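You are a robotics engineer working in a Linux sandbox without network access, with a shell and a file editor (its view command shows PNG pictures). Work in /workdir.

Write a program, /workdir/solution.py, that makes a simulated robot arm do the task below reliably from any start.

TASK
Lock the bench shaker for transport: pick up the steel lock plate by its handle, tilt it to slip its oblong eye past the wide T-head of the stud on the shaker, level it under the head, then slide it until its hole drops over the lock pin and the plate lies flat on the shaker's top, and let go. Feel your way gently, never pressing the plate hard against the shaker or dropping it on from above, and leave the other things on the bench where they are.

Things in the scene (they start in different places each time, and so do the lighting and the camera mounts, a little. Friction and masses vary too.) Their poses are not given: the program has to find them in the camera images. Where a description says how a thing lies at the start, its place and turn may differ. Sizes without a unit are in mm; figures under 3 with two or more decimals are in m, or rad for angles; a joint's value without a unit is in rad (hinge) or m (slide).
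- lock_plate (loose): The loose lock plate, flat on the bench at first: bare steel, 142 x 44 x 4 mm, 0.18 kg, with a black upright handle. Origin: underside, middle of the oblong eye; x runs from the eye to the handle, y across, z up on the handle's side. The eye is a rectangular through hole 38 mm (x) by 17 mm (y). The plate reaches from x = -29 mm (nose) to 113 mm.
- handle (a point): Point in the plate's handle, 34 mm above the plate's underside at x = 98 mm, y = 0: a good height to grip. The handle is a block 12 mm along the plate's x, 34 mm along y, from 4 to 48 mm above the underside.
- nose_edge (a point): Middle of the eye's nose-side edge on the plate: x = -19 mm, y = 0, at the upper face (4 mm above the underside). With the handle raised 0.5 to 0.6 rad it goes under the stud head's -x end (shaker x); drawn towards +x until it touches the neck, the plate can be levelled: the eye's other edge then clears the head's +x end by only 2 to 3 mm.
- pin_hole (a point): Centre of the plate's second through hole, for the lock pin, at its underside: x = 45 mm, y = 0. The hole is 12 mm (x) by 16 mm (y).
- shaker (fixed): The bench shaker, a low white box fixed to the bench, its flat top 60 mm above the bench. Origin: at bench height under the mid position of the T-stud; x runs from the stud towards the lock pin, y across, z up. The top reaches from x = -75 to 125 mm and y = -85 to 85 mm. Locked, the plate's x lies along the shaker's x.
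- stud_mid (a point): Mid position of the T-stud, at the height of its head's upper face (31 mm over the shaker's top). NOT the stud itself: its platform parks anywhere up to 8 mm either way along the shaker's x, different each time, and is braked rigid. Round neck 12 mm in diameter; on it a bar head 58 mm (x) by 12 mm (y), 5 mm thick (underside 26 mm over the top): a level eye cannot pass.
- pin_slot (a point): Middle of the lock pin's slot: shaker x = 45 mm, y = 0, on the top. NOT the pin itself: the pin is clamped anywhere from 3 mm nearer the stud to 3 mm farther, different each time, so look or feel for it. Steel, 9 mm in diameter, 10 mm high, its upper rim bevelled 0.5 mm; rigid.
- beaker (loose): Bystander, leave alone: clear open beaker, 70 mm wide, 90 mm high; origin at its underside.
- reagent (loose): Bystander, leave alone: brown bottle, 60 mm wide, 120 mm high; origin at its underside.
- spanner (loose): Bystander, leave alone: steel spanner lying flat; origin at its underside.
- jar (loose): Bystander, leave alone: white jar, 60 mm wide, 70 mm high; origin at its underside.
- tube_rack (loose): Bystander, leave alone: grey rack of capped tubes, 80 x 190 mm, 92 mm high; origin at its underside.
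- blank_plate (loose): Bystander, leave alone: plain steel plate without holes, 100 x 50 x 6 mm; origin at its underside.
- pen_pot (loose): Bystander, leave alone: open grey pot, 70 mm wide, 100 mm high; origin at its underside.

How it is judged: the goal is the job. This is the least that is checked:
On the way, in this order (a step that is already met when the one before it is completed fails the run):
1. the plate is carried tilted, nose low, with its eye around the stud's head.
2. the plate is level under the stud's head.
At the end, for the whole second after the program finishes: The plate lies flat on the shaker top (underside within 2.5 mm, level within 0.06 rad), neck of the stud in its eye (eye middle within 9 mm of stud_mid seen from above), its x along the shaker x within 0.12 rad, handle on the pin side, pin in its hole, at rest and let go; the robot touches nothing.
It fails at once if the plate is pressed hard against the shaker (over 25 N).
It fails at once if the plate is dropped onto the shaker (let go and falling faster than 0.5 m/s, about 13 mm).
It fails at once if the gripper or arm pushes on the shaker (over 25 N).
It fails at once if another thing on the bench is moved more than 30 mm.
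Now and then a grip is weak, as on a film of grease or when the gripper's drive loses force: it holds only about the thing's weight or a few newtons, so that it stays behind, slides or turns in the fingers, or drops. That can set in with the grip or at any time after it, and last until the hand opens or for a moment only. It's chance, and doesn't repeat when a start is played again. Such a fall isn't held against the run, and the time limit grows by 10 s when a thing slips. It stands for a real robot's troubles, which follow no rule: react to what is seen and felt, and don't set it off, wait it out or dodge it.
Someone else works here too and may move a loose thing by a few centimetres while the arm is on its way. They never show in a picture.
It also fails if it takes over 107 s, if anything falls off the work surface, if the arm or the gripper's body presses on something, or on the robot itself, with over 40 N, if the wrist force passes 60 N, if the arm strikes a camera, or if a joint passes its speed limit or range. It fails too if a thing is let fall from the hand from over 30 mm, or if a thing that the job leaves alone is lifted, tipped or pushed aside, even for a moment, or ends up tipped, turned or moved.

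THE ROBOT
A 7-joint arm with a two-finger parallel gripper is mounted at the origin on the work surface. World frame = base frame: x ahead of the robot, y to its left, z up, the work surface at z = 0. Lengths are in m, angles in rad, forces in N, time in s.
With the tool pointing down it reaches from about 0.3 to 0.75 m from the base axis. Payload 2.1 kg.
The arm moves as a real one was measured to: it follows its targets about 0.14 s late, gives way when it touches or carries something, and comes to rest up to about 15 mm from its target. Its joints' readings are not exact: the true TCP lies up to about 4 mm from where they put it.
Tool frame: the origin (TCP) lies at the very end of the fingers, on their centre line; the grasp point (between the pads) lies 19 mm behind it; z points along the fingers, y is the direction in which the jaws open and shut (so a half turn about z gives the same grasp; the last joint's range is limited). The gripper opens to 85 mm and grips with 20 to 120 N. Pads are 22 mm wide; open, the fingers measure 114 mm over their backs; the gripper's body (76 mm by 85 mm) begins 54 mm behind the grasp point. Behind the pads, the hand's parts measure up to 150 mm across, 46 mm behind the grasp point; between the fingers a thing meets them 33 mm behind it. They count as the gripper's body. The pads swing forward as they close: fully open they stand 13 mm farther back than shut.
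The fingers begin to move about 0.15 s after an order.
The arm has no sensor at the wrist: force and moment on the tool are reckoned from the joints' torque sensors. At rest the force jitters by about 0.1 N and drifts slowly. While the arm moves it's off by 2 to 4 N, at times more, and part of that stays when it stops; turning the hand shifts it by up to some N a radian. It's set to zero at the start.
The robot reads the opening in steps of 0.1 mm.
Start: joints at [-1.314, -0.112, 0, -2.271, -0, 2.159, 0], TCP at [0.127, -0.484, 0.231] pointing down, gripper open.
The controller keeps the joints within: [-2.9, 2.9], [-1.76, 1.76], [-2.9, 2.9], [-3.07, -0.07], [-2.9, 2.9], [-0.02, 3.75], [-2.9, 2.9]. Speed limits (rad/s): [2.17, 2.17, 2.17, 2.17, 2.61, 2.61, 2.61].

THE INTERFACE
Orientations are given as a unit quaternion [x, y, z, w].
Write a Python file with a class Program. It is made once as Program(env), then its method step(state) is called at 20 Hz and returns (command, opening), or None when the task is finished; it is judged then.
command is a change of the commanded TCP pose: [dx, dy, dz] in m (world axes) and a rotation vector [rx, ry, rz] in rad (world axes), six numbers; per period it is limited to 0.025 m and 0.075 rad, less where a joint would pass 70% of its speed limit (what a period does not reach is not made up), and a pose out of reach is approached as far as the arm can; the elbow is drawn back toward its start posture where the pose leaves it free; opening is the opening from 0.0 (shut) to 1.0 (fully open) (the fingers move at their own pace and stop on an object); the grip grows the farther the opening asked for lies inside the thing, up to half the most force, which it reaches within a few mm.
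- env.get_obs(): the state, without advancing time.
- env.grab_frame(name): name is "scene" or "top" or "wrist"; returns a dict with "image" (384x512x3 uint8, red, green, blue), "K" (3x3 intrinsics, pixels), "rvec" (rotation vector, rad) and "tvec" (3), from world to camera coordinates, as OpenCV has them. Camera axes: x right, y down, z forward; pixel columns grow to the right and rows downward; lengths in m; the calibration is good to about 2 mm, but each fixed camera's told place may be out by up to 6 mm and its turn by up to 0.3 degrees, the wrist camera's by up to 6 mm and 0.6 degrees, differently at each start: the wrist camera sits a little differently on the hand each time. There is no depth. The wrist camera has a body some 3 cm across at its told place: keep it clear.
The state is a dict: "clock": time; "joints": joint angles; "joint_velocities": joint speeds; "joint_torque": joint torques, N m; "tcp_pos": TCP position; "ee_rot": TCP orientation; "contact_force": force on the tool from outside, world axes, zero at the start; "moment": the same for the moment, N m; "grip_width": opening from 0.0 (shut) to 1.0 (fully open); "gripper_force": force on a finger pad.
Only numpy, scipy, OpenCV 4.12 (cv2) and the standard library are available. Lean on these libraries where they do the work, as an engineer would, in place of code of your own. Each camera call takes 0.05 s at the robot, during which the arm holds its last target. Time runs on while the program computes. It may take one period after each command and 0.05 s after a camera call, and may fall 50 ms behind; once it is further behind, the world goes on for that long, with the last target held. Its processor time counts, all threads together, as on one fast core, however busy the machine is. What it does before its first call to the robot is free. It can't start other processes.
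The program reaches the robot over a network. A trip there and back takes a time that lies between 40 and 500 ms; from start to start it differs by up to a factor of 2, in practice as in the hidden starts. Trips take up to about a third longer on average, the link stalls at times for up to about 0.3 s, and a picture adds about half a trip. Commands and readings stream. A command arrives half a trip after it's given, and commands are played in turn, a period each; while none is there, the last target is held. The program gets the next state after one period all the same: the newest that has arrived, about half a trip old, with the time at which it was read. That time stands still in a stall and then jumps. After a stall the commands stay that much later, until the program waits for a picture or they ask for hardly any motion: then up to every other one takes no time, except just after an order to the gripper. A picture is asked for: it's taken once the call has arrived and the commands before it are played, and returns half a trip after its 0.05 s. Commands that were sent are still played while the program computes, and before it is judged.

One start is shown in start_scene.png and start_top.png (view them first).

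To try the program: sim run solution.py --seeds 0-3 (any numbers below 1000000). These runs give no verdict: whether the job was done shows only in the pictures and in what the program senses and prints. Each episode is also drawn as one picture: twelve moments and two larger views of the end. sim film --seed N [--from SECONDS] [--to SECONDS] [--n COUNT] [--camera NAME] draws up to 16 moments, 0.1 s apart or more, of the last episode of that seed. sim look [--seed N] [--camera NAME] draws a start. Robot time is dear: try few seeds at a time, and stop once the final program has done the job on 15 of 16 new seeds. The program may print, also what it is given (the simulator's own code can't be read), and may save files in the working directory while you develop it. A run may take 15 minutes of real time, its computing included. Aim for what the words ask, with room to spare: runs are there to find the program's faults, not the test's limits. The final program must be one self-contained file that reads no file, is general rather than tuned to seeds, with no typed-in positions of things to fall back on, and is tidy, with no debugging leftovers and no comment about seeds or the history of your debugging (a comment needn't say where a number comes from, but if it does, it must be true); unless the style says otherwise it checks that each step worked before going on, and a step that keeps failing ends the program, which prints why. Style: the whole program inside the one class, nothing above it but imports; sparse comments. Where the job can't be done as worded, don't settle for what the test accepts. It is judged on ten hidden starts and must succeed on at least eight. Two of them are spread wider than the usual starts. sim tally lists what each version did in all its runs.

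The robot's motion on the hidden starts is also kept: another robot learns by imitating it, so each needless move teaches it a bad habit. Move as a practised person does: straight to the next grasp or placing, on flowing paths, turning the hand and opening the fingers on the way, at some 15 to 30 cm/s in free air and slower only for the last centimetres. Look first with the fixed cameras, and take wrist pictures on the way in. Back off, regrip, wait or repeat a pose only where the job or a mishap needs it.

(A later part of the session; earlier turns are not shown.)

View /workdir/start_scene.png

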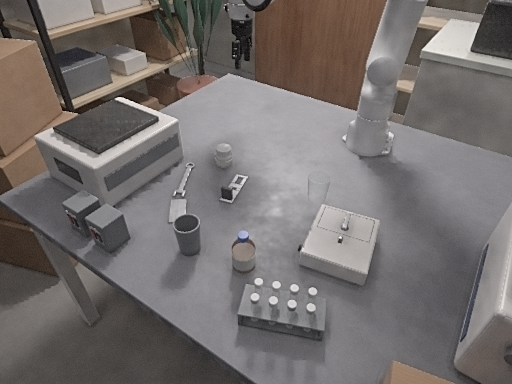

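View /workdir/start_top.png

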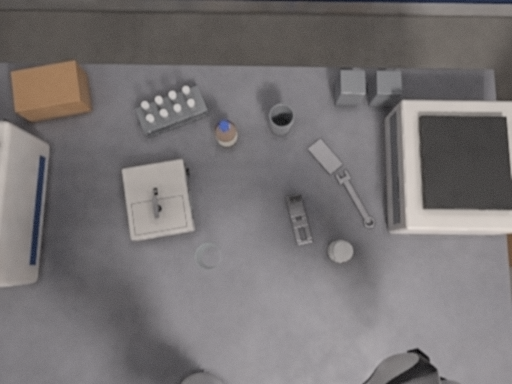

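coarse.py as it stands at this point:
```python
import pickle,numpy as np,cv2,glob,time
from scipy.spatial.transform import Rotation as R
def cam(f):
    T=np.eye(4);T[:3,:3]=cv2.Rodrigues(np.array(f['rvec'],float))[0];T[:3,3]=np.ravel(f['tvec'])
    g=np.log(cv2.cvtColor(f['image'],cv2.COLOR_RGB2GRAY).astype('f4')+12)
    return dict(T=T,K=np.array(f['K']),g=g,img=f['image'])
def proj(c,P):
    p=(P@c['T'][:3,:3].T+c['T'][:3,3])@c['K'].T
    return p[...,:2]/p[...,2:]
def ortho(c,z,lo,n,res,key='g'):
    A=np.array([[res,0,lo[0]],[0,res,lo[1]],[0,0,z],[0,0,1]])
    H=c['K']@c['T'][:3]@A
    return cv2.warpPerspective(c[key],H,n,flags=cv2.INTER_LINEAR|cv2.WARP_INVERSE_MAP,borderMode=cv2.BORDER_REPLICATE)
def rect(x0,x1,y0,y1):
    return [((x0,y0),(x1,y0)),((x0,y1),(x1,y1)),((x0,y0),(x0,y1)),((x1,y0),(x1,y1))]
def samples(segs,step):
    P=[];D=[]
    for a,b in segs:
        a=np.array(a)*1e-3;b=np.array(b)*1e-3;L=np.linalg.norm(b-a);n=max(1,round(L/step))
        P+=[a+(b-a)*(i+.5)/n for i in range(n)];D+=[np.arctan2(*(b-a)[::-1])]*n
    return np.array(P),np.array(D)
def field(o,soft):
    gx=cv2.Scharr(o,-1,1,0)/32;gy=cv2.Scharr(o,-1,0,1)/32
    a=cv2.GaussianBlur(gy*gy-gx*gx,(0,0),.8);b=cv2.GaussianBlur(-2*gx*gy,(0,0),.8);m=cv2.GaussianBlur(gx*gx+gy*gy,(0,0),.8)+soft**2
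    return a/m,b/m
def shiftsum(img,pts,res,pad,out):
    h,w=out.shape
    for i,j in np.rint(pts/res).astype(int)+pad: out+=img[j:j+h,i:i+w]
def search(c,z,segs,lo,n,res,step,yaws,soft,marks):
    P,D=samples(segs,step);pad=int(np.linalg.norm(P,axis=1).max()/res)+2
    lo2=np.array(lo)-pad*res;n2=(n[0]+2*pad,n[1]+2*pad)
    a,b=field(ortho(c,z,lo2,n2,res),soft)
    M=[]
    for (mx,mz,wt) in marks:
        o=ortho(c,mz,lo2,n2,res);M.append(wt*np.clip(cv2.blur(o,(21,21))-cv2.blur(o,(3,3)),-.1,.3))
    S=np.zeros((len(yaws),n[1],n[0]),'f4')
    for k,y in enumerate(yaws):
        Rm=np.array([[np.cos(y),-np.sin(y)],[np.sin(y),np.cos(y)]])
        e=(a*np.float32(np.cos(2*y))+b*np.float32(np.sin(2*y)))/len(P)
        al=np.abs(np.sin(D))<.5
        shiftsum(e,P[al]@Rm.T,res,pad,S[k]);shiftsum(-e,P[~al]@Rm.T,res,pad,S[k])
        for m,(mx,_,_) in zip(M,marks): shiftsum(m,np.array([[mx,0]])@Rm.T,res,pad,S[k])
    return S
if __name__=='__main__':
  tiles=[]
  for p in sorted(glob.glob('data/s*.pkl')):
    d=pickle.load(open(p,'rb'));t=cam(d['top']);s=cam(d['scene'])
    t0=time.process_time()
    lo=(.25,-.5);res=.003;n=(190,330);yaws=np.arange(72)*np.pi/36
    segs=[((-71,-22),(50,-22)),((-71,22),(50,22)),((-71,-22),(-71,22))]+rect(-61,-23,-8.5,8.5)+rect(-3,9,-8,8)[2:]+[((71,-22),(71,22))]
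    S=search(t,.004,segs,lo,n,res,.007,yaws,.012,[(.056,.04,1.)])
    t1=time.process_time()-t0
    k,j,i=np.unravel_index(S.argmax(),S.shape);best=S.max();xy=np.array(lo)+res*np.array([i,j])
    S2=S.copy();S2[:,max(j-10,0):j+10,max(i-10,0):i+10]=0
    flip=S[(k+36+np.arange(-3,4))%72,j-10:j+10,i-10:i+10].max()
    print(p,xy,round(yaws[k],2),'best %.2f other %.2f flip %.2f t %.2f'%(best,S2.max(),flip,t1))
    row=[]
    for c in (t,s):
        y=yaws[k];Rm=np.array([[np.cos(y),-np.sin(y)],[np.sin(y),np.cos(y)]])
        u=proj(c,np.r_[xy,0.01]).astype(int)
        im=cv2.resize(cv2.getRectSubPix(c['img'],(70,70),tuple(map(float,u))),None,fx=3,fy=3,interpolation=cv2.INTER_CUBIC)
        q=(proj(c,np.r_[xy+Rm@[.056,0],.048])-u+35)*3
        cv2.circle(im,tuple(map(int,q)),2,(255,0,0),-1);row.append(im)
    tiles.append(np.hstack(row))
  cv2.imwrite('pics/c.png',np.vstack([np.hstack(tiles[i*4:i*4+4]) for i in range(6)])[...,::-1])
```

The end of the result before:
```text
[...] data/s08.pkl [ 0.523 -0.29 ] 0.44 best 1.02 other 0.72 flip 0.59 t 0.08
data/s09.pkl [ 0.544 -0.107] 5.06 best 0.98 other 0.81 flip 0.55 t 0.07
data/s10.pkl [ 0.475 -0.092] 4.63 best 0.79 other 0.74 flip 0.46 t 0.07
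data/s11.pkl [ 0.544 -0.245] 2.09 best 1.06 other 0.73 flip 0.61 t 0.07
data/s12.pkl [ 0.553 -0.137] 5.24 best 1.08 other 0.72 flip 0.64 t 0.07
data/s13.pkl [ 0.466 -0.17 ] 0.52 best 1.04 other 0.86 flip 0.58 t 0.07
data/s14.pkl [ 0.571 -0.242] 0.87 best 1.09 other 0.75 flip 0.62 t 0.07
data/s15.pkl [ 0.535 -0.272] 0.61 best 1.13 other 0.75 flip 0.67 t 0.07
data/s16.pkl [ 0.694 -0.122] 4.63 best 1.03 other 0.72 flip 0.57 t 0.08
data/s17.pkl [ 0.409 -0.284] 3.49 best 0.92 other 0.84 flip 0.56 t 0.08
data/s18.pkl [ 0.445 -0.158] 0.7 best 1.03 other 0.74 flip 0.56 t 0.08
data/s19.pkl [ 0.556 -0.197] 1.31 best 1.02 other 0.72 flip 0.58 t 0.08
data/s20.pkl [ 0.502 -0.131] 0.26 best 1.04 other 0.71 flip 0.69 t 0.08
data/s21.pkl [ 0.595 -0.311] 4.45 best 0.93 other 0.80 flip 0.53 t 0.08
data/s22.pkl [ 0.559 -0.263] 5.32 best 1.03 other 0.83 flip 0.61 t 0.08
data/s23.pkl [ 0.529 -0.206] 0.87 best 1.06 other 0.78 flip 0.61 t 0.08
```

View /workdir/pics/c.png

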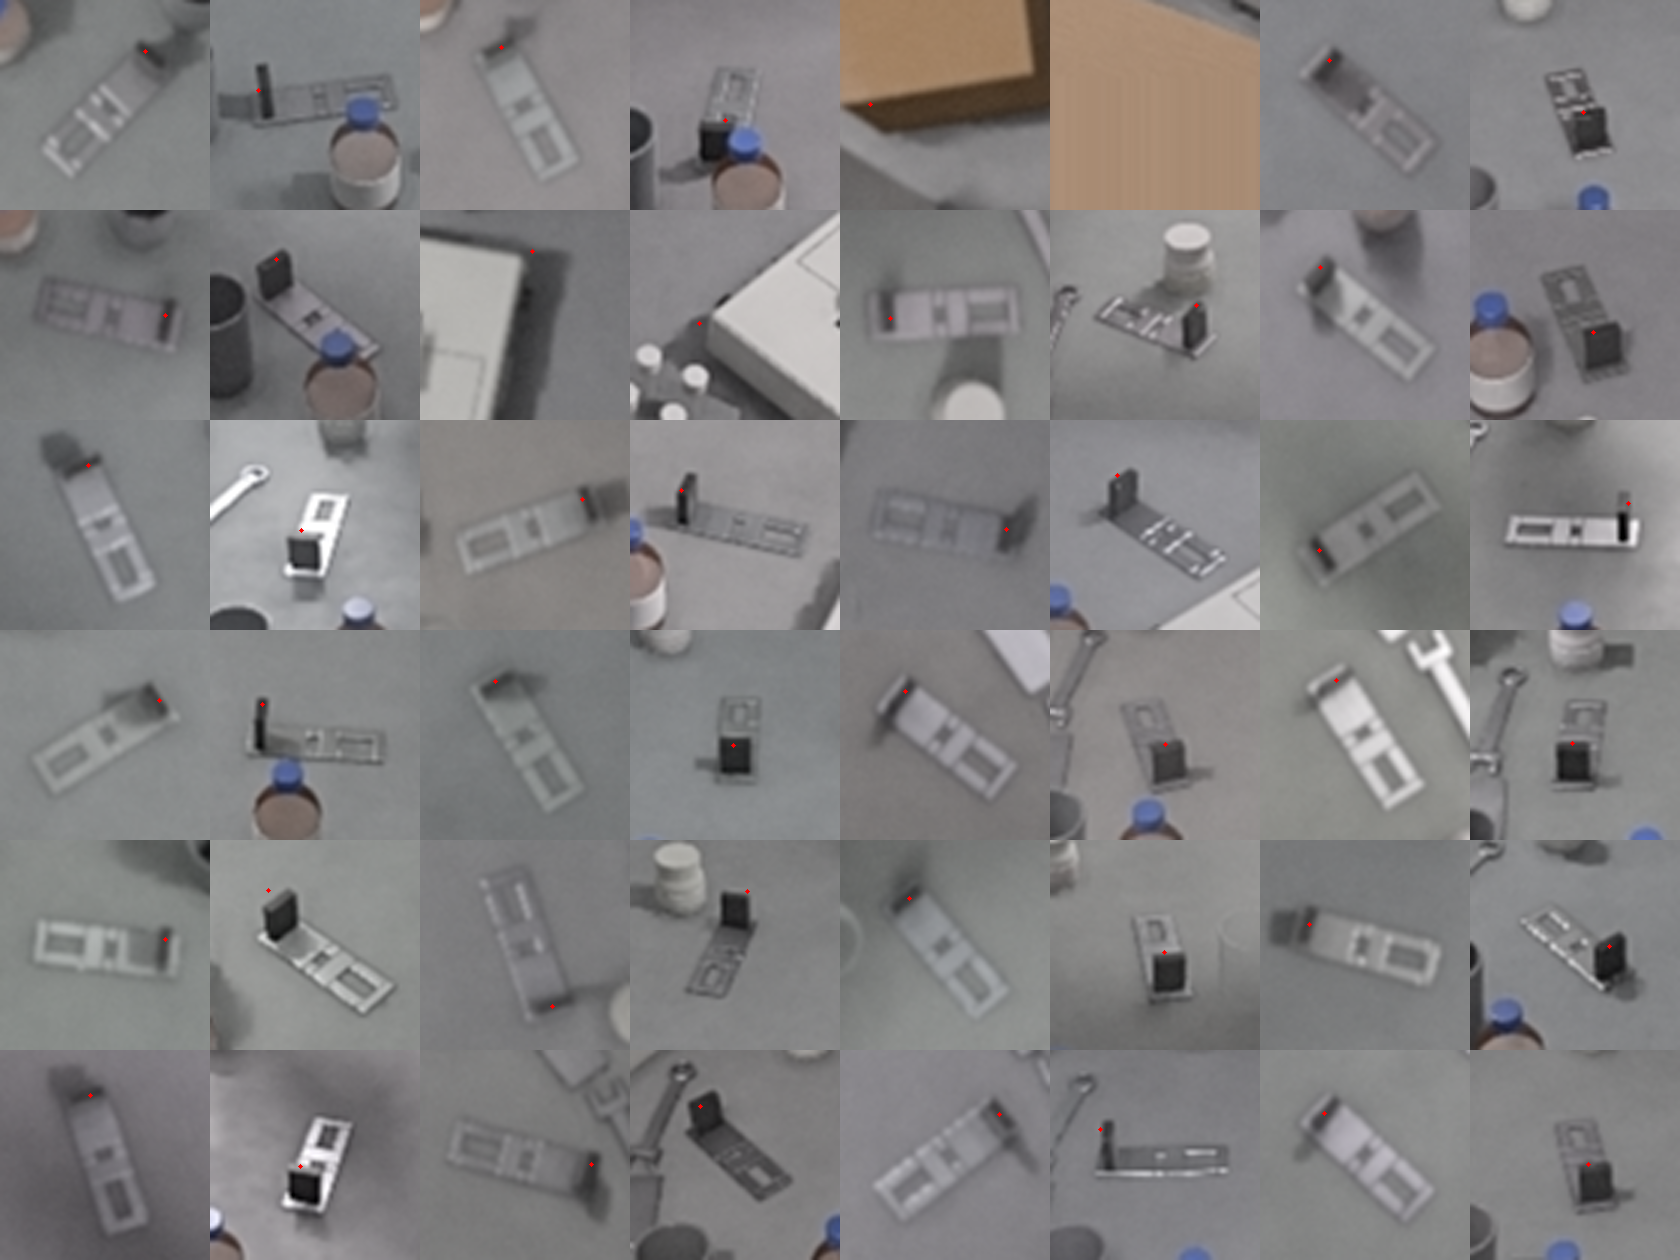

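```bash
cd /workdir; cat > coarse2.py <<'E'
from coarse import *
from scipy import ndimage as ndi
def search(c,z,segs,lo,n,res,step,yaws,soft,marks):
    P,D=samples(segs,step);pad=int(np.linalg.norm(P,axis=1).max()/res)+2
    lo2=np.array(lo)-pad*res;n2=(n[0]+2*pad,n[1]+2*pad)
    a,b=field(ortho(c,z,lo2,n2,res),soft)
    M=[]
    for (mx,mz,wt) in marks:
        o=ortho(c,mz,lo2,n2,res);M.append(wt*np.clip(cv2.blur(o,(25,25))-cv2.blur(o,(3,3)),-.1,.3))
    S=np.zeros((len(yaws),n[1],n[0]),'f4')
    al=np.abs(np.sin(D))<.5
    for k,y in enumerate(yaws):
        Rm=np.array([[np.cos(y),-np.sin(y)],[np.sin(y),np.cos(y)]])
        e=(a*np.float32(np.cos(2*y))+b*np.float32(np.sin(2*y)))
        A=np.zeros_like(S[0]);B=A.copy()
        shiftsum(e/al.sum(),P[al]@Rm.T,res,pad,A);shiftsum(-e/(~al).sum(),P[~al]@Rm.T,res,pad,B)
        S[k]=.35*(A+B)+.3*np.minimum(A,B)
        for m,(mx,_,_) in zip(M,marks): shiftsum(m,np.array([[mx,0]])@Rm.T,res,pad,S[k])
    return S
for p in sorted(glob.glob('data/s*.pkl')):
    d=pickle.load(open(p,'rb'));t=cam(d['top']);s=cam(d['scene'])
    t0=time.process_time()
    lo=(.25,-.5);res=.003;n=(190,330);yaws=np.arange(72)*np.pi/36
    segs=[((-71,-22),(60,-22)),((-71,22),(60,22)),((-71,-22),(-71,22))]+rect(-61,-23,-8.5,8.5)+rect(-3,9,-8,8)[2:]+[((71,-22),(71,22))]
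    S=search(t,.004,segs,lo,n,res,.007,yaws,.008,[(.056,.04,.8)])
    Sb=search(s,.004,segs,lo,n,res,.007,yaws,.015,[(.056,.03,1.)])
    Sb=np.array([cv2.dilate(x,np.ones((9,9))) for x in Sb])
    out=''
    for S in (S,S+.8*Sb):
      k,j,i=np.unravel_index(S.argmax(),S.shape);best=S.max();xy=np.array(lo)+res*np.array([i,j])
      S2=S.copy();S2[:,max(j-10,0):j+10,max(i-10,0):i+10]=0
      flip=S[(k+36+np.arange(-3,4))%72,j-10:j+10,i-10:i+10].max()
      out+=' | %.3f %.3f %.2f best %.2f other %.2f flip %.2f'%(*xy,yaws[k],best,S2.max(),flip)
    S=search(t,.06,rect(-100,100,-85,85),lo,n,res,.012,yaws[:36],.03,[])
    k,j,i=np.unravel_index(S.argmax(),S.shape);best=S.max();xy=np.array(lo)+res*np.array([i,j])
    S2=S.copy();S2[:,max(j-10,0):j+10,max(i-10,0):i+10]=0
    print(p[5:8],out,'| %.3f %.3f %.2f best %.2f other %.2f t %.2f'%(*xy,yaws[k],best,S2.max(),time.process_time()-t0))
E
python3 coarse2.py
```

```text
s00  | 0.646 -0.152 5.59 best 0.73 other 0.57 flip 0.51 | 0.643 -0.152 5.50 best 1.31 other 0.87 flip 0.84 | 0.571 0.109 2.79 best 0.86 other 0.41 t 0.77
s01  | 0.592 -0.158 0.44 best 0.93 other 0.59 flip 0.61 | 0.592 -0.155 0.52 best 1.43 other 0.99 flip 0.90 | 0.550 0.199 0.35 best 0.86 other 0.42 t 0.67
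s02  | 0.556 -0.143 1.48 best 0.69 other 0.56 flip 0.47 | 0.556 -0.143 1.48 best 1.38 other 0.92 flip 0.86 | 0.547 0.115 2.79 best 0.90 other 0.47 t 0.64
s03  | 0.493 -0.236 0.79 best 0.90 other 0.62 flip 0.59 | 0.493 -0.233 0.87 best 1.61 other 0.96 flip 1.08 | 0.532 0.112 0.00 best 0.85 other 0.42 t 0.65
s04  | 0.679 -0.143 4.54 best 0.74 other 0.60 flip 0.51 | 0.679 -0.143 4.54 best 1.29 other 0.86 flip 0.88 | 0.580 0.130 2.79 best 0.88 other 0.32 t 0.66
s05  | 0.508 -0.242 1.48 best 0.80 other 0.59 flip 0.63 | 0.511 -0.248 1.57 best 1.45 other 0.98 flip 1.02 | 0.577 0.166 2.97 best 0.90 other 0.48 t 0.59
s06  | 0.448 -0.320 1.66 best 0.94 other 0.59 flip 0.56 | 0.451 -0.317 1.66 best 1.49 other 0.92 flip 0.78 | 0.556 0.118 3.05 best 0.88 other 0.37 t 0.61
s07  | 0.622 -0.104 0.87 best 0.99 other 0.61 flip 0.66 | 0.622 -0.104 0.87 best 1.68 other 0.96 flip 1.08 | 0.562 0.172 2.88 best 0.85 other 0.41 t 0.67
s08  | 0.520 -0.290 0.44 best 0.86 other 0.56 flip 0.56 | 0.520 -0.290 0.44 best 1.68 other 1.06 flip 1.06 | 0.547 0.190 0.17 best 0.90 other 0.40 t 0.63
s09  | 0.541 -0.107 5.06 best 0.88 other 0.55 flip 0.57 | 0.541 -0.107 5.06 best 1.50 other 0.94 flip 0.88 | 0.586 0.127 0.17 best 0.88 other 0.47 t 0.64
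s10  | 0.472 -0.092 4.54 best 0.75 other 0.55 flip 0.49 | 0.472 -0.092 4.54 best 1.32 other 0.94 flip 0.86 | 0.586 0.103 2.88 best 0.88 other 0.36 t 0.66
s11  | 0.541 -0.248 2.18 best 0.95 other 0.56 flip 0.64 | 0.541 -0.248 2.18 best 1.79 other 1.01 flip 1.17 | 0.526 0.130 2.79 best 0.86 other 0.38 t 0.64
s12  | 0.553 -0.137 5.24 best 0.99 other 0.66 flip 0.66 | 0.553 -0.137 5.32 best 1.64 other 0.96 flip 1.01 | 0.541 0.178 2.88 best 0.88 other 0.39 t 0.66
s13  | 0.463 -0.173 0.52 best 0.96 other 0.57 flip 0.61 | 0.463 -0.173 0.52 best 1.70 other 1.07 flip 1.12 | 0.586 0.172 2.97 best 0.78 other 0.44 t 0.69
s14  | 0.571 -0.242 0.87 best 1.00 other 0.66 flip 0.63 | 0.571 -0.242 0.96 best 1.70 other 1.02 flip 1.06 | 0.577 0.136 0.26 best 0.91 other 0.47 t 0.62
s15  | 0.535 -0.269 0.61 best 1.03 other 0.65 flip 0.65 | 0.535 -0.269 0.61 best 1.71 other 0.95 flip 1.11 | 0.568 0.163 2.79 best 0.89 other 0.43 t 0.64
s16  | 0.694 -0.122 4.63 best 0.96 other 0.58 flip 0.60 | 0.694 -0.122 4.63 best 1.67 other 0.95 flip 1.04 | 0.556 0.124 2.97 best 0.84 other 0.45 t 0.66
s17  | 0.412 -0.284 3.49 best 0.77 other 0.56 flip 0.58 | 0.412 -0.284 3.49 best 1.31 other 0.93 flip 1.02 | 0.574 0.106 3.05 best 0.85 other 0.44 t 0.63
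s18  | 0.445 -0.158 0.70 best 0.95 other 0.59 flip 0.57 | 0.445 -0.158 0.70 best 1.74 other 0.93 flip 1.06 | 0.550 0.154 2.79 best 0.90 other 0.37 t 0.65
s19  | 0.556 -0.200 1.22 best 0.90 other 0.60 flip 0.57 | 0.556 -0.197 1.31 best 1.45 other 0.91 flip 0.86 | 0.553 0.178 2.79 best 0.89 other 0.36 t 0.64
s20  | 0.502 -0.131 0.26 best 0.91 other 0.63 flip 0.67 | 0.502 -0.131 0.35 best 1.69 other 1.08 flip 1.25 | 0.541 0.130 0.00 best 0.94 other 0.41 t 0.62
s21  | 0.595 -0.311 4.45 best 0.87 other 0.55 flip 0.55 | 0.595 -0.311 4.45 best 1.55 other 0.99 flip 1.20 | 0.580 0.148 2.79 best 0.89 other 0.41 t 0.61
s22  | 0.559 -0.266 5.32 best 0.95 other 0.59 flip 0.63 | 0.559 -0.266 5.32 best 1.64 other 0.96 flip 1.03 | 0.550 0.109 0.09 best 0.92 other 0.42 t 0.69
s23  | 0.529 -0.206 0.87 best 0.97 other 0.67 flip 0.64 | 0.529 -0.206 0.87 best 1.67 other 0.95 flip 1.10 | 0.571 0.142 2.79 best 0.86 other 0.47 t 0.65
```

```bash
cd /workdir; cat > ex1.py <<'E'
import numpy as np, pickle, cv2
from scipy.spatial.transform import Rotation as R
# exploration only: poses from the offline detector, keyed by the top camera's place
TAB=TABLE
def H(p,r):
    T=np.eye(4);T[:3,:3]=r.as_matrix();T[:3,3]=p;return T
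def tr(*p): return H(p,R.identity())
def ro(a,v): return H((0,0,0),R.from_euler(a,v))
class Program:
    def __init__(s, env):
        s.env=env;s.g=None;s.log=[];s.fr=[]
    def step(s,st):
        s.st=st
        if s.g is None:
            s.cmd=H(st['tcp_pos'],R.from_quat(st['ee_rot']));s.op=1.;s.g=s.run();s.tag=''
        try: T=next(s.g)
        except StopIteration:
            pickle.dump((s.log,s.fr),open('/workdir/data/ex_%s.pkl'%s.name,'wb'));return None
        d=np.r_[T[:3,3]-s.cmd[:3,3],R.from_matrix(T[:3,:3]@s.cmd[:3,:3].T).as_rotvec()]
        s.cmd=T;s.log.append((dict(st),T,s.op,s.tag))
        return d,s.op
    def move(s,T,t):
        A=s.cmd;rv=R.from_matrix(T[:3,:3]@A[:3,:3].T).as_rotvec();n=int(t*20)
        for i in range(1,n+1):
            u=i/n;u=u*u*(3-2*u)
            yield H(A[:3,3]+u*(T[:3,3]-A[:3,3]),R.from_rotvec(u*rv)*R.from_matrix(A[:3,:3]))
    def wait(s,t):
        for i in range(int(t*20)): yield s.cmd
    def pic(s,tag):
        s.fr.append((tag,s.env.grab_frame('wrist'),len(s.log)))
    def go(s,T,t,tag,fix=0):
        s.tag=tag
        yield from s.move(T,t);s.pic(tag+'_0');yield from s.wait(.6)
        for i in range(fix):
            M=H(s.st['tcp_pos'],R.from_quat(s.st['ee_rot']))
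            C=s.cmd.copy();C[:3,3]+=T[:3,3]-M[:3,3];C[:3,:3]=T[:3,:3]@M[:3,:3].T@C[:3,:3]
            yield from s.move(C,.3);yield from s.wait(.7)
        s.pic(tag)
    def run(s):
        k='%06d'%(abs(float(np.ravel(s.env.grab_frame('top')['tvec'])[0]))*1e7%1e6)
        s.name,px,py,pa,sx,sy,sa=TAB[k]
        P=tr(px,py,0)@ro('z',pa)@tr(-.042,0,0);S=tr(sx,sy,.06)@ro('z',sa)@tr(-.025,0,0)
        side=-1 if np.sin(pa)>0 else 1
        G=tr(.098,0,.013)@ro('z',side*np.pi/2)@ro('x',np.pi)
        s.op=.6
        yield from s.go(tr(0,0,.13)@P@G,2.5,'over')
        yield from s.go(tr(0,0,.055)@P@G,.8,'near',1)
        yield from s.go(P@G,.8,'down',1)
        s.op=0;s.tag='close';yield from s.wait(1.2);s.pic('closed')
        yield from s.go(tr(0,0,.15)@P@G,1.,'lift')
        def at(x,z,th): return S@tr(x,0,z)@ro('y',-th)@tr(.019,0,-.004)@G
        yield from s.go(at(-.04,.08,.55),2.,'hover')
        yield from s.go(at(-.04,.045,.55),.7,'hover2',1)
        s.tag='ramp'
        C=s.cmd
        for v in ((.01,0,0),(0,0,0),(0,.01,0),(0,0,0),(0,0,.01),(0,0,0)):
            yield from s.move(tr(*v)@C,1.)
            yield from s.wait(.3)
        yield from s.go(at(-.008,.055,.55),.7,'up',0)
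        yield from s.go(at(-.008,.055,0),1.5,'level',0)
E
python3 - <<'E'
import pickle,numpy as np
T={}
for n,v in ((1,(.592,-.158,.46,.55,.199,.35)),(10,(.472,-.092,4.56,.586,.103,2.88-np.pi))):
    d=pickle.load(open(f'data/s{n:02d}.pkl','rb'))
    T['%06d'%(abs(float(np.ravel(d['top']['tvec'])[0]))*1e7%1e6)]=(str(n),)+v
t=open('ex1.py').read().replace('TABLE',repr(T));open('ex1.py','w').write(t)
E
sim run ex1.py --seeds 1; sim run ex1.py --seeds 10; ls pics data | tr '\n' ' '
python3 - <<'E'
import pickle,numpy as np,cv2
for n in (1,10):
    log,fr=pickle.load(open(f'data/ex_{n}.pkl','rb'))
    ims=[f['image'] for t,f,i in fr if not t.endswith('_0')]
    cv2.imwrite(f'pics/w{n}.png',np.vstack([np.hstack(ims[i*3:i*3+3]) for i in range(3)])[...,::-1])
E
```

View /workdir/pics/w1.png

View /workdir/pics/w10.png

```text
seed 1: ran (38.91 s)
  peaks (forces smoothed over 0.04 s; joint_speed as a share of its limit): {'wrist_N': 3.56, 'joint_speed': 0.29}
seed 1 drawn, picture: /workdir/pics/film_27_1.png
1 run
seed 10: ran (41.13 s)
  peaks (forces smoothed over 0.04 s; joint_speed as a share of its limit): {'wrist_N': 3.67, 'joint_speed': 0.31}
seed 10 drawn, picture: /workdir/pics/film_28_10.png
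1 run
data: ex_1.pkl ex_10.pkl s00.pkl s01.pkl s02.pkl s03.pkl s04.pkl s05.pkl s06.pkl s07.pkl s08.pkl s09.pkl s10.pkl s11.pkl s12.pkl s13.pkl s14.pkl s15.pkl s16.pkl s17.pkl s18.pkl s19.pkl s20.pkl s21.pkl s22.pkl s23.pkl  pics: c.png film_27_1.png film_28_10.png look_1.png look_2.png look_3.png m0.png m1.png
```

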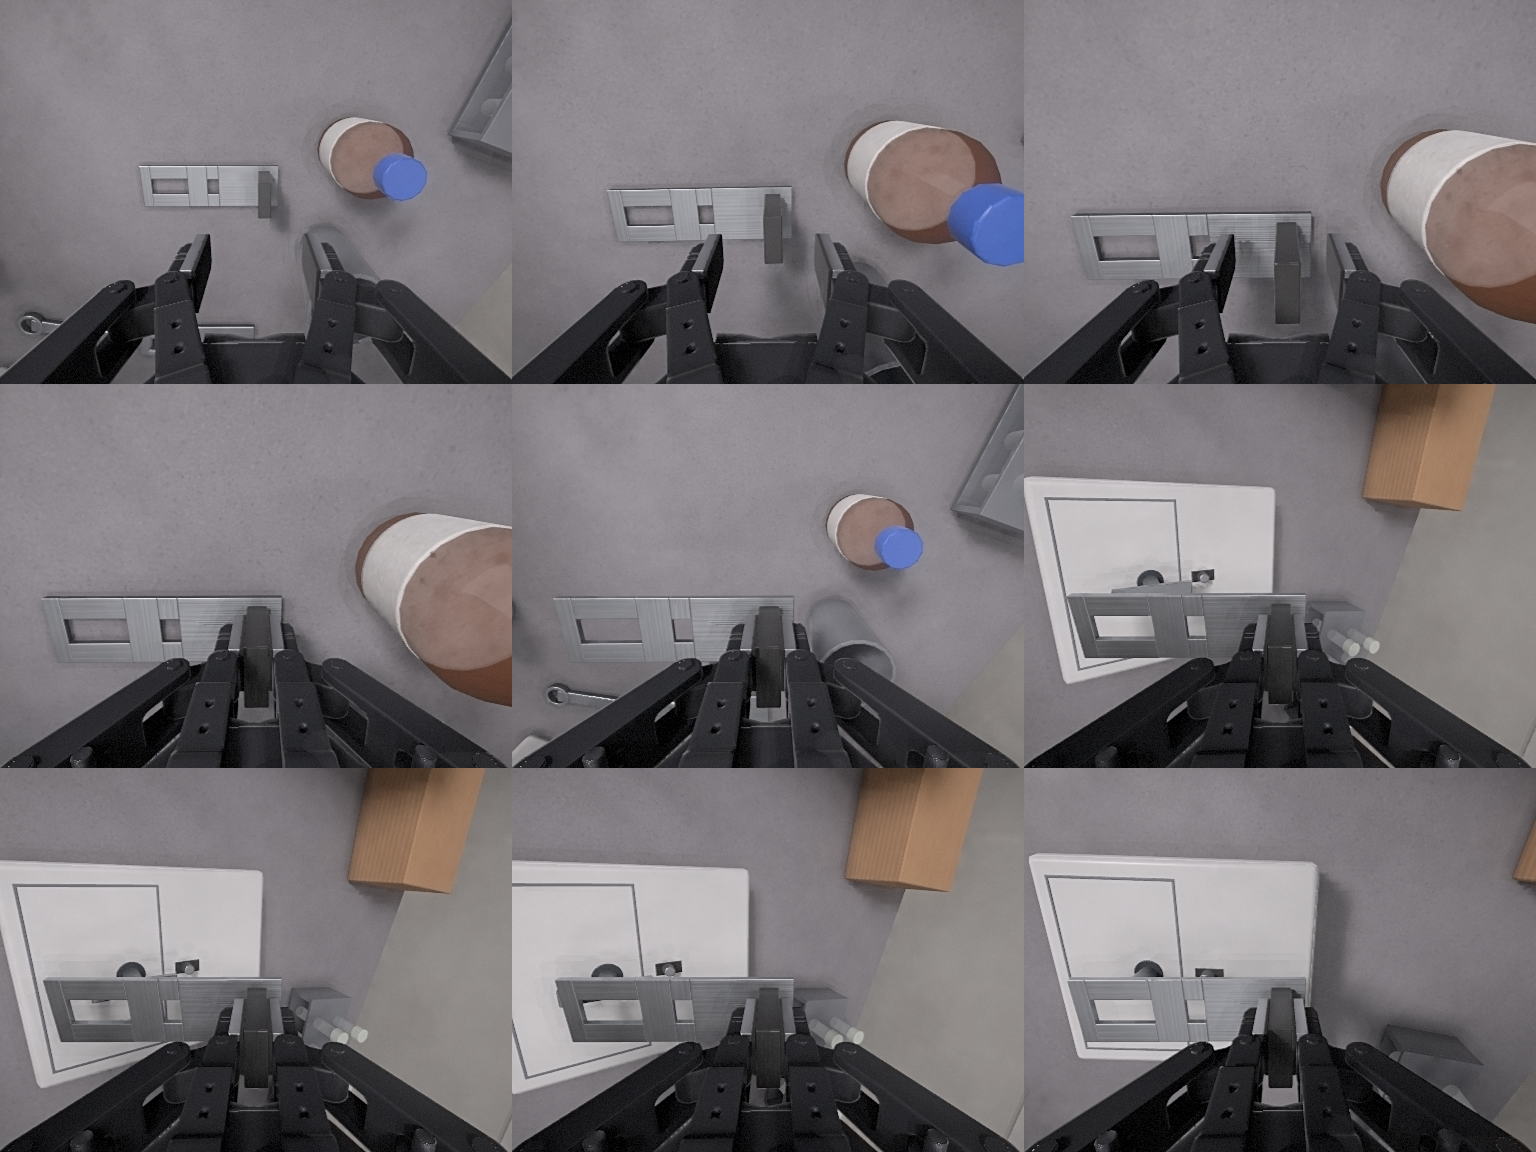

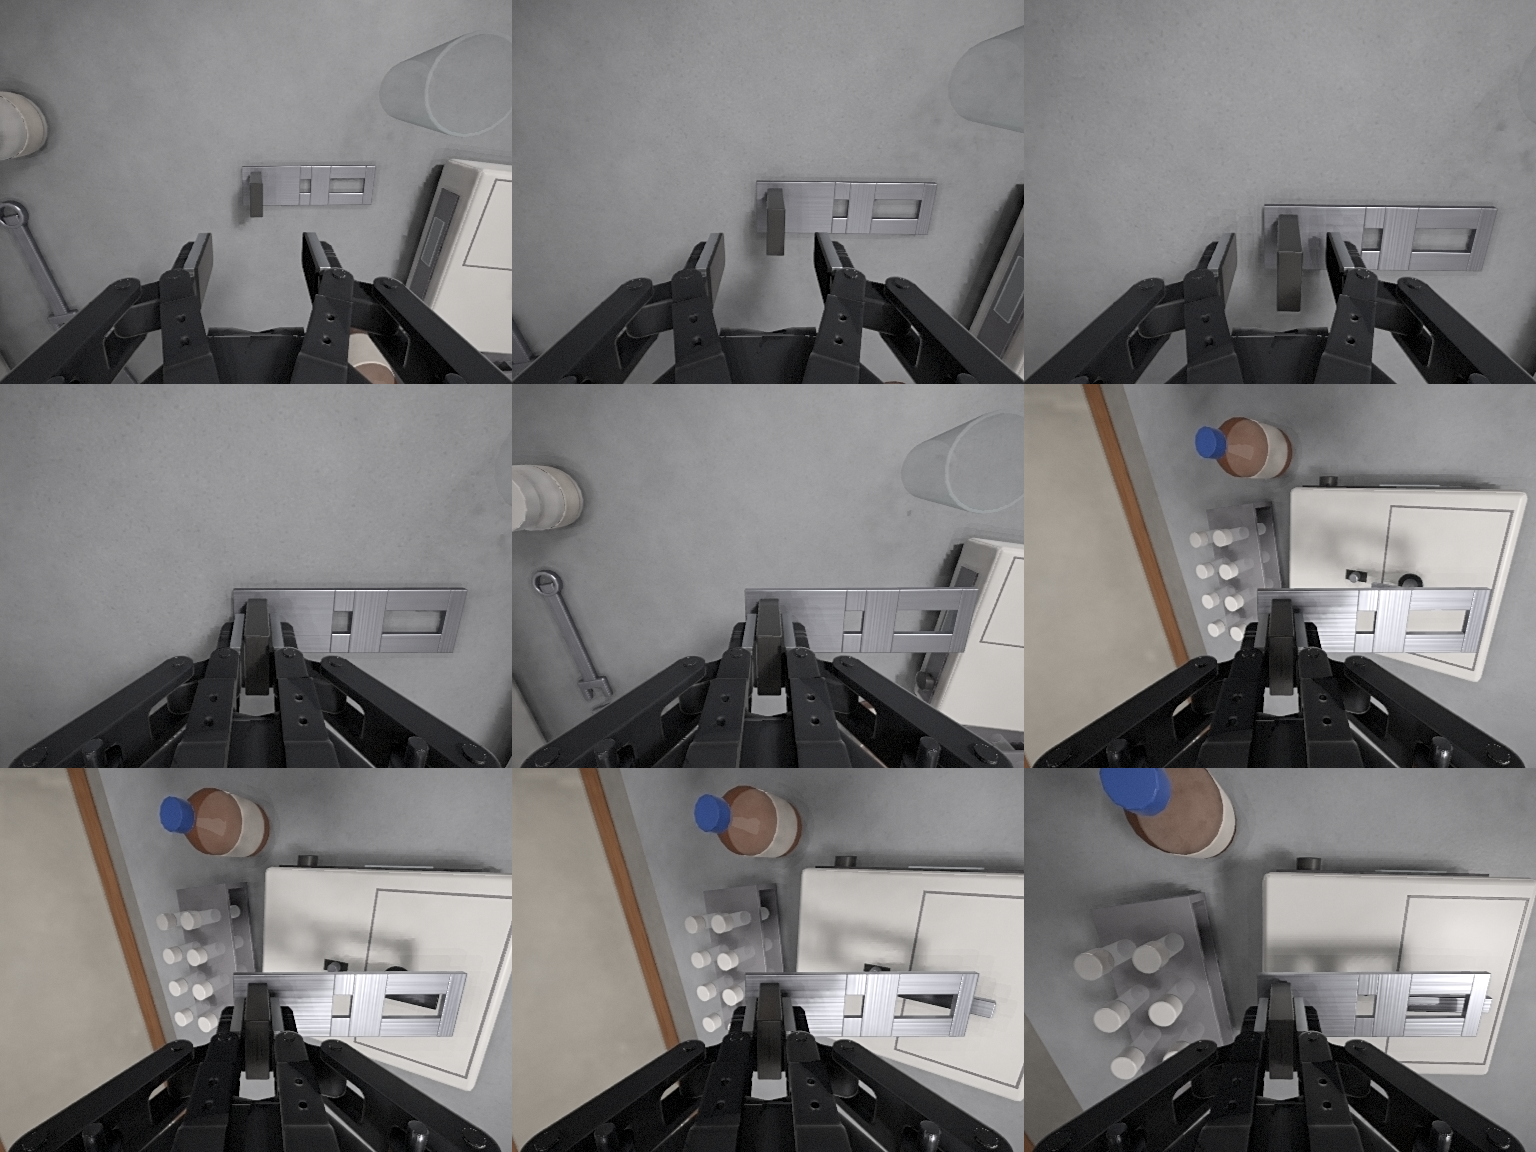

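```bash
cd /workdir; python3 coarse2.py > c2.txt; cat > clr.py <<'E'
from coarse import *
tiles=[]
for l in open('c2.txt'):
    w=l.split('|');x,y,a=map(float,w[2].split()[:3]);d=pickle.load(open(f'data/{w[0].strip()}.pkl','rb'));t=cam(d['top'])
    Rm=np.array([[np.cos(a),-np.sin(a)],[np.sin(a),np.cos(a)]]);h=np.array([x,y])+Rm@[.056,0]
    im=ortho(t,.1,h-.15,(300,300),.001,'img').copy()
    for (bx,by),col in (((65,18),(255,0,0)),((18,70),(0,255,0))):
        cv2.polylines(im,[(np.array([[bx,by],[-bx,by],[-bx,-by],[bx,-by]])@Rm.T+150).astype('i4')],True,col)
    tiles.append(im)
cv2.imwrite('pics/c.png',np.vstack([np.hstack(tiles[i*6:i*6+6]) for i in range(4)])[...,::-1])
E
python3 clr.py
cat > plot.py <<'E'
import numpy as np,cv2
def plot(name,t,panels,W=1700,Hh=230,marks=()):
    out=[]
    for title,Y in panels:
        Y=np.array(Y,float).reshape(len(t),-1);im=np.full((Hh,W,3),255,np.uint8)
        lo,hi=np.nanmin(Y),np.nanmax(Y);hi+=1e-9
        X=lambda v:((v-t[0])/(t[-1]-t[0])*(W-60)+50)
        fy=lambda v:Hh-10-(v-lo)/(hi-lo)*(Hh-25)
        st=10**np.floor(np.log10((hi-lo)/2.5));st*=2 if (hi-lo)/st>12 else 1
        for v in np.arange(np.ceil(lo/st)*st,hi,st):
            cv2.line(im,(50,int(fy(v))),(W,int(fy(v))),(225,225,225));cv2.putText(im,'%.3g'%round(v,6),(2,int(fy(v))+4),0,.38,(0,0,0))
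        for v in np.arange(np.ceil(t[0]),t[-1]): cv2.line(im,(int(X(v)),0),(int(X(v)),Hh),(235,235,235));cv2.putText(im,'%d'%v,(int(X(v)),Hh-1),0,.33,(0,0,0))
        for v,s in marks: cv2.line(im,(int(X(v)),0),(int(X(v)),Hh),(150,150,150));cv2.putText(im,s,(int(X(v)),24),0,.38,(0,0,0))
        for k in range(Y.shape[1]): cv2.polylines(im,[np.c_[X(t),fy(Y[:,k])].astype('i4')],False,[(0,0,220),(0,160,0),(220,0,0),(0,0,0),(0,170,200),(200,0,200),(200,200,0)][k%7],1,cv2.LINE_AA)
        cv2.putText(im,title,(60,11),0,.45,(0,0,0));out.append(im)
    cv2.imwrite(name,np.vstack(out))
E
python3 - <<'E'
import pickle,numpy as np
from plot import plot
from scipy.spatial.transform import Rotation as R
log,fr=pickle.load(open('data/ex_1.pkl','rb'))
t=np.array([l[0]['clock'] for l in log]);g=lambda k:np.array([l[0][k] for l in log])
C=np.array([l[1] for l in log]);p=g('tcp_pos')
rv=(R.from_quat(g('ee_rot'))*R.from_matrix(C[:,:3,:3]).inv()).as_rotvec()
m=[(t[i],log[i][3]) for i in range(1,len(t)) if log[i][3]!=log[i-1][3]]
plot('pics/p.png',t,[('pos err',np.clip((p-C[:,:3,3])*1e3,-16,16)),('rot err',np.clip(rv,-.04,.04)),('F',g('contact_force')),('M',g('moment')),('grip',np.c_[g('gripper_force'),g('grip_width')*85])],marks=m)
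i=[k for k in range(len(t)) if log[k][3]=='ramp']
plot('pics/p2.png',t[i],[('xyz'[a],np.c_[C[i,a,3]-C[i[0],a,3],p[i,a]-p[i[0],a]]*1e3) for a in range(3)]+[('rot',rv[i])])
print(g('grip_width')[-1]*85,g('gripper_force')[-1],np.round(np.diff(t)[:90],2))
E
```

View /workdir/pics/c.png

View /workdir/pics/p.png

View /workdir/pics/p2.png

```text
10.973360655737705 63.87681841850281 [0.43 0.03 0.05 0.07 0.05 0.01 0.03 0.05 0.08 0.04 0.05 0.09 0.03 0.
 0.04 0.12 0.03 0.05 0.06 0.05 0.01 0.05 0.1  0.05 0.05 0.03 0.04 0.08
 0.05 0.04 0.05 0.05 0.05 0.03 0.05 0.06 0.05 0.02 0.05 0.1  0.04 0.05
 0.03 0.05 0.04 0.05 0.07 0.05 0.05 0.06 0.64 0.06 0.05 0.05 0.06 0.05
 0.05 0.05 0.04 0.05 0.05 0.05 0.66 0.03 0.05 0.05 0.05 0.06 0.06 0.05
 0.06 0.05 0.03 0.05 0.05 0.05 0.06 0.05 0.65 0.04 0.05 0.03 0.05 0.07
 0.04 0.03 0.05 0.08 0.05 0.05]
```

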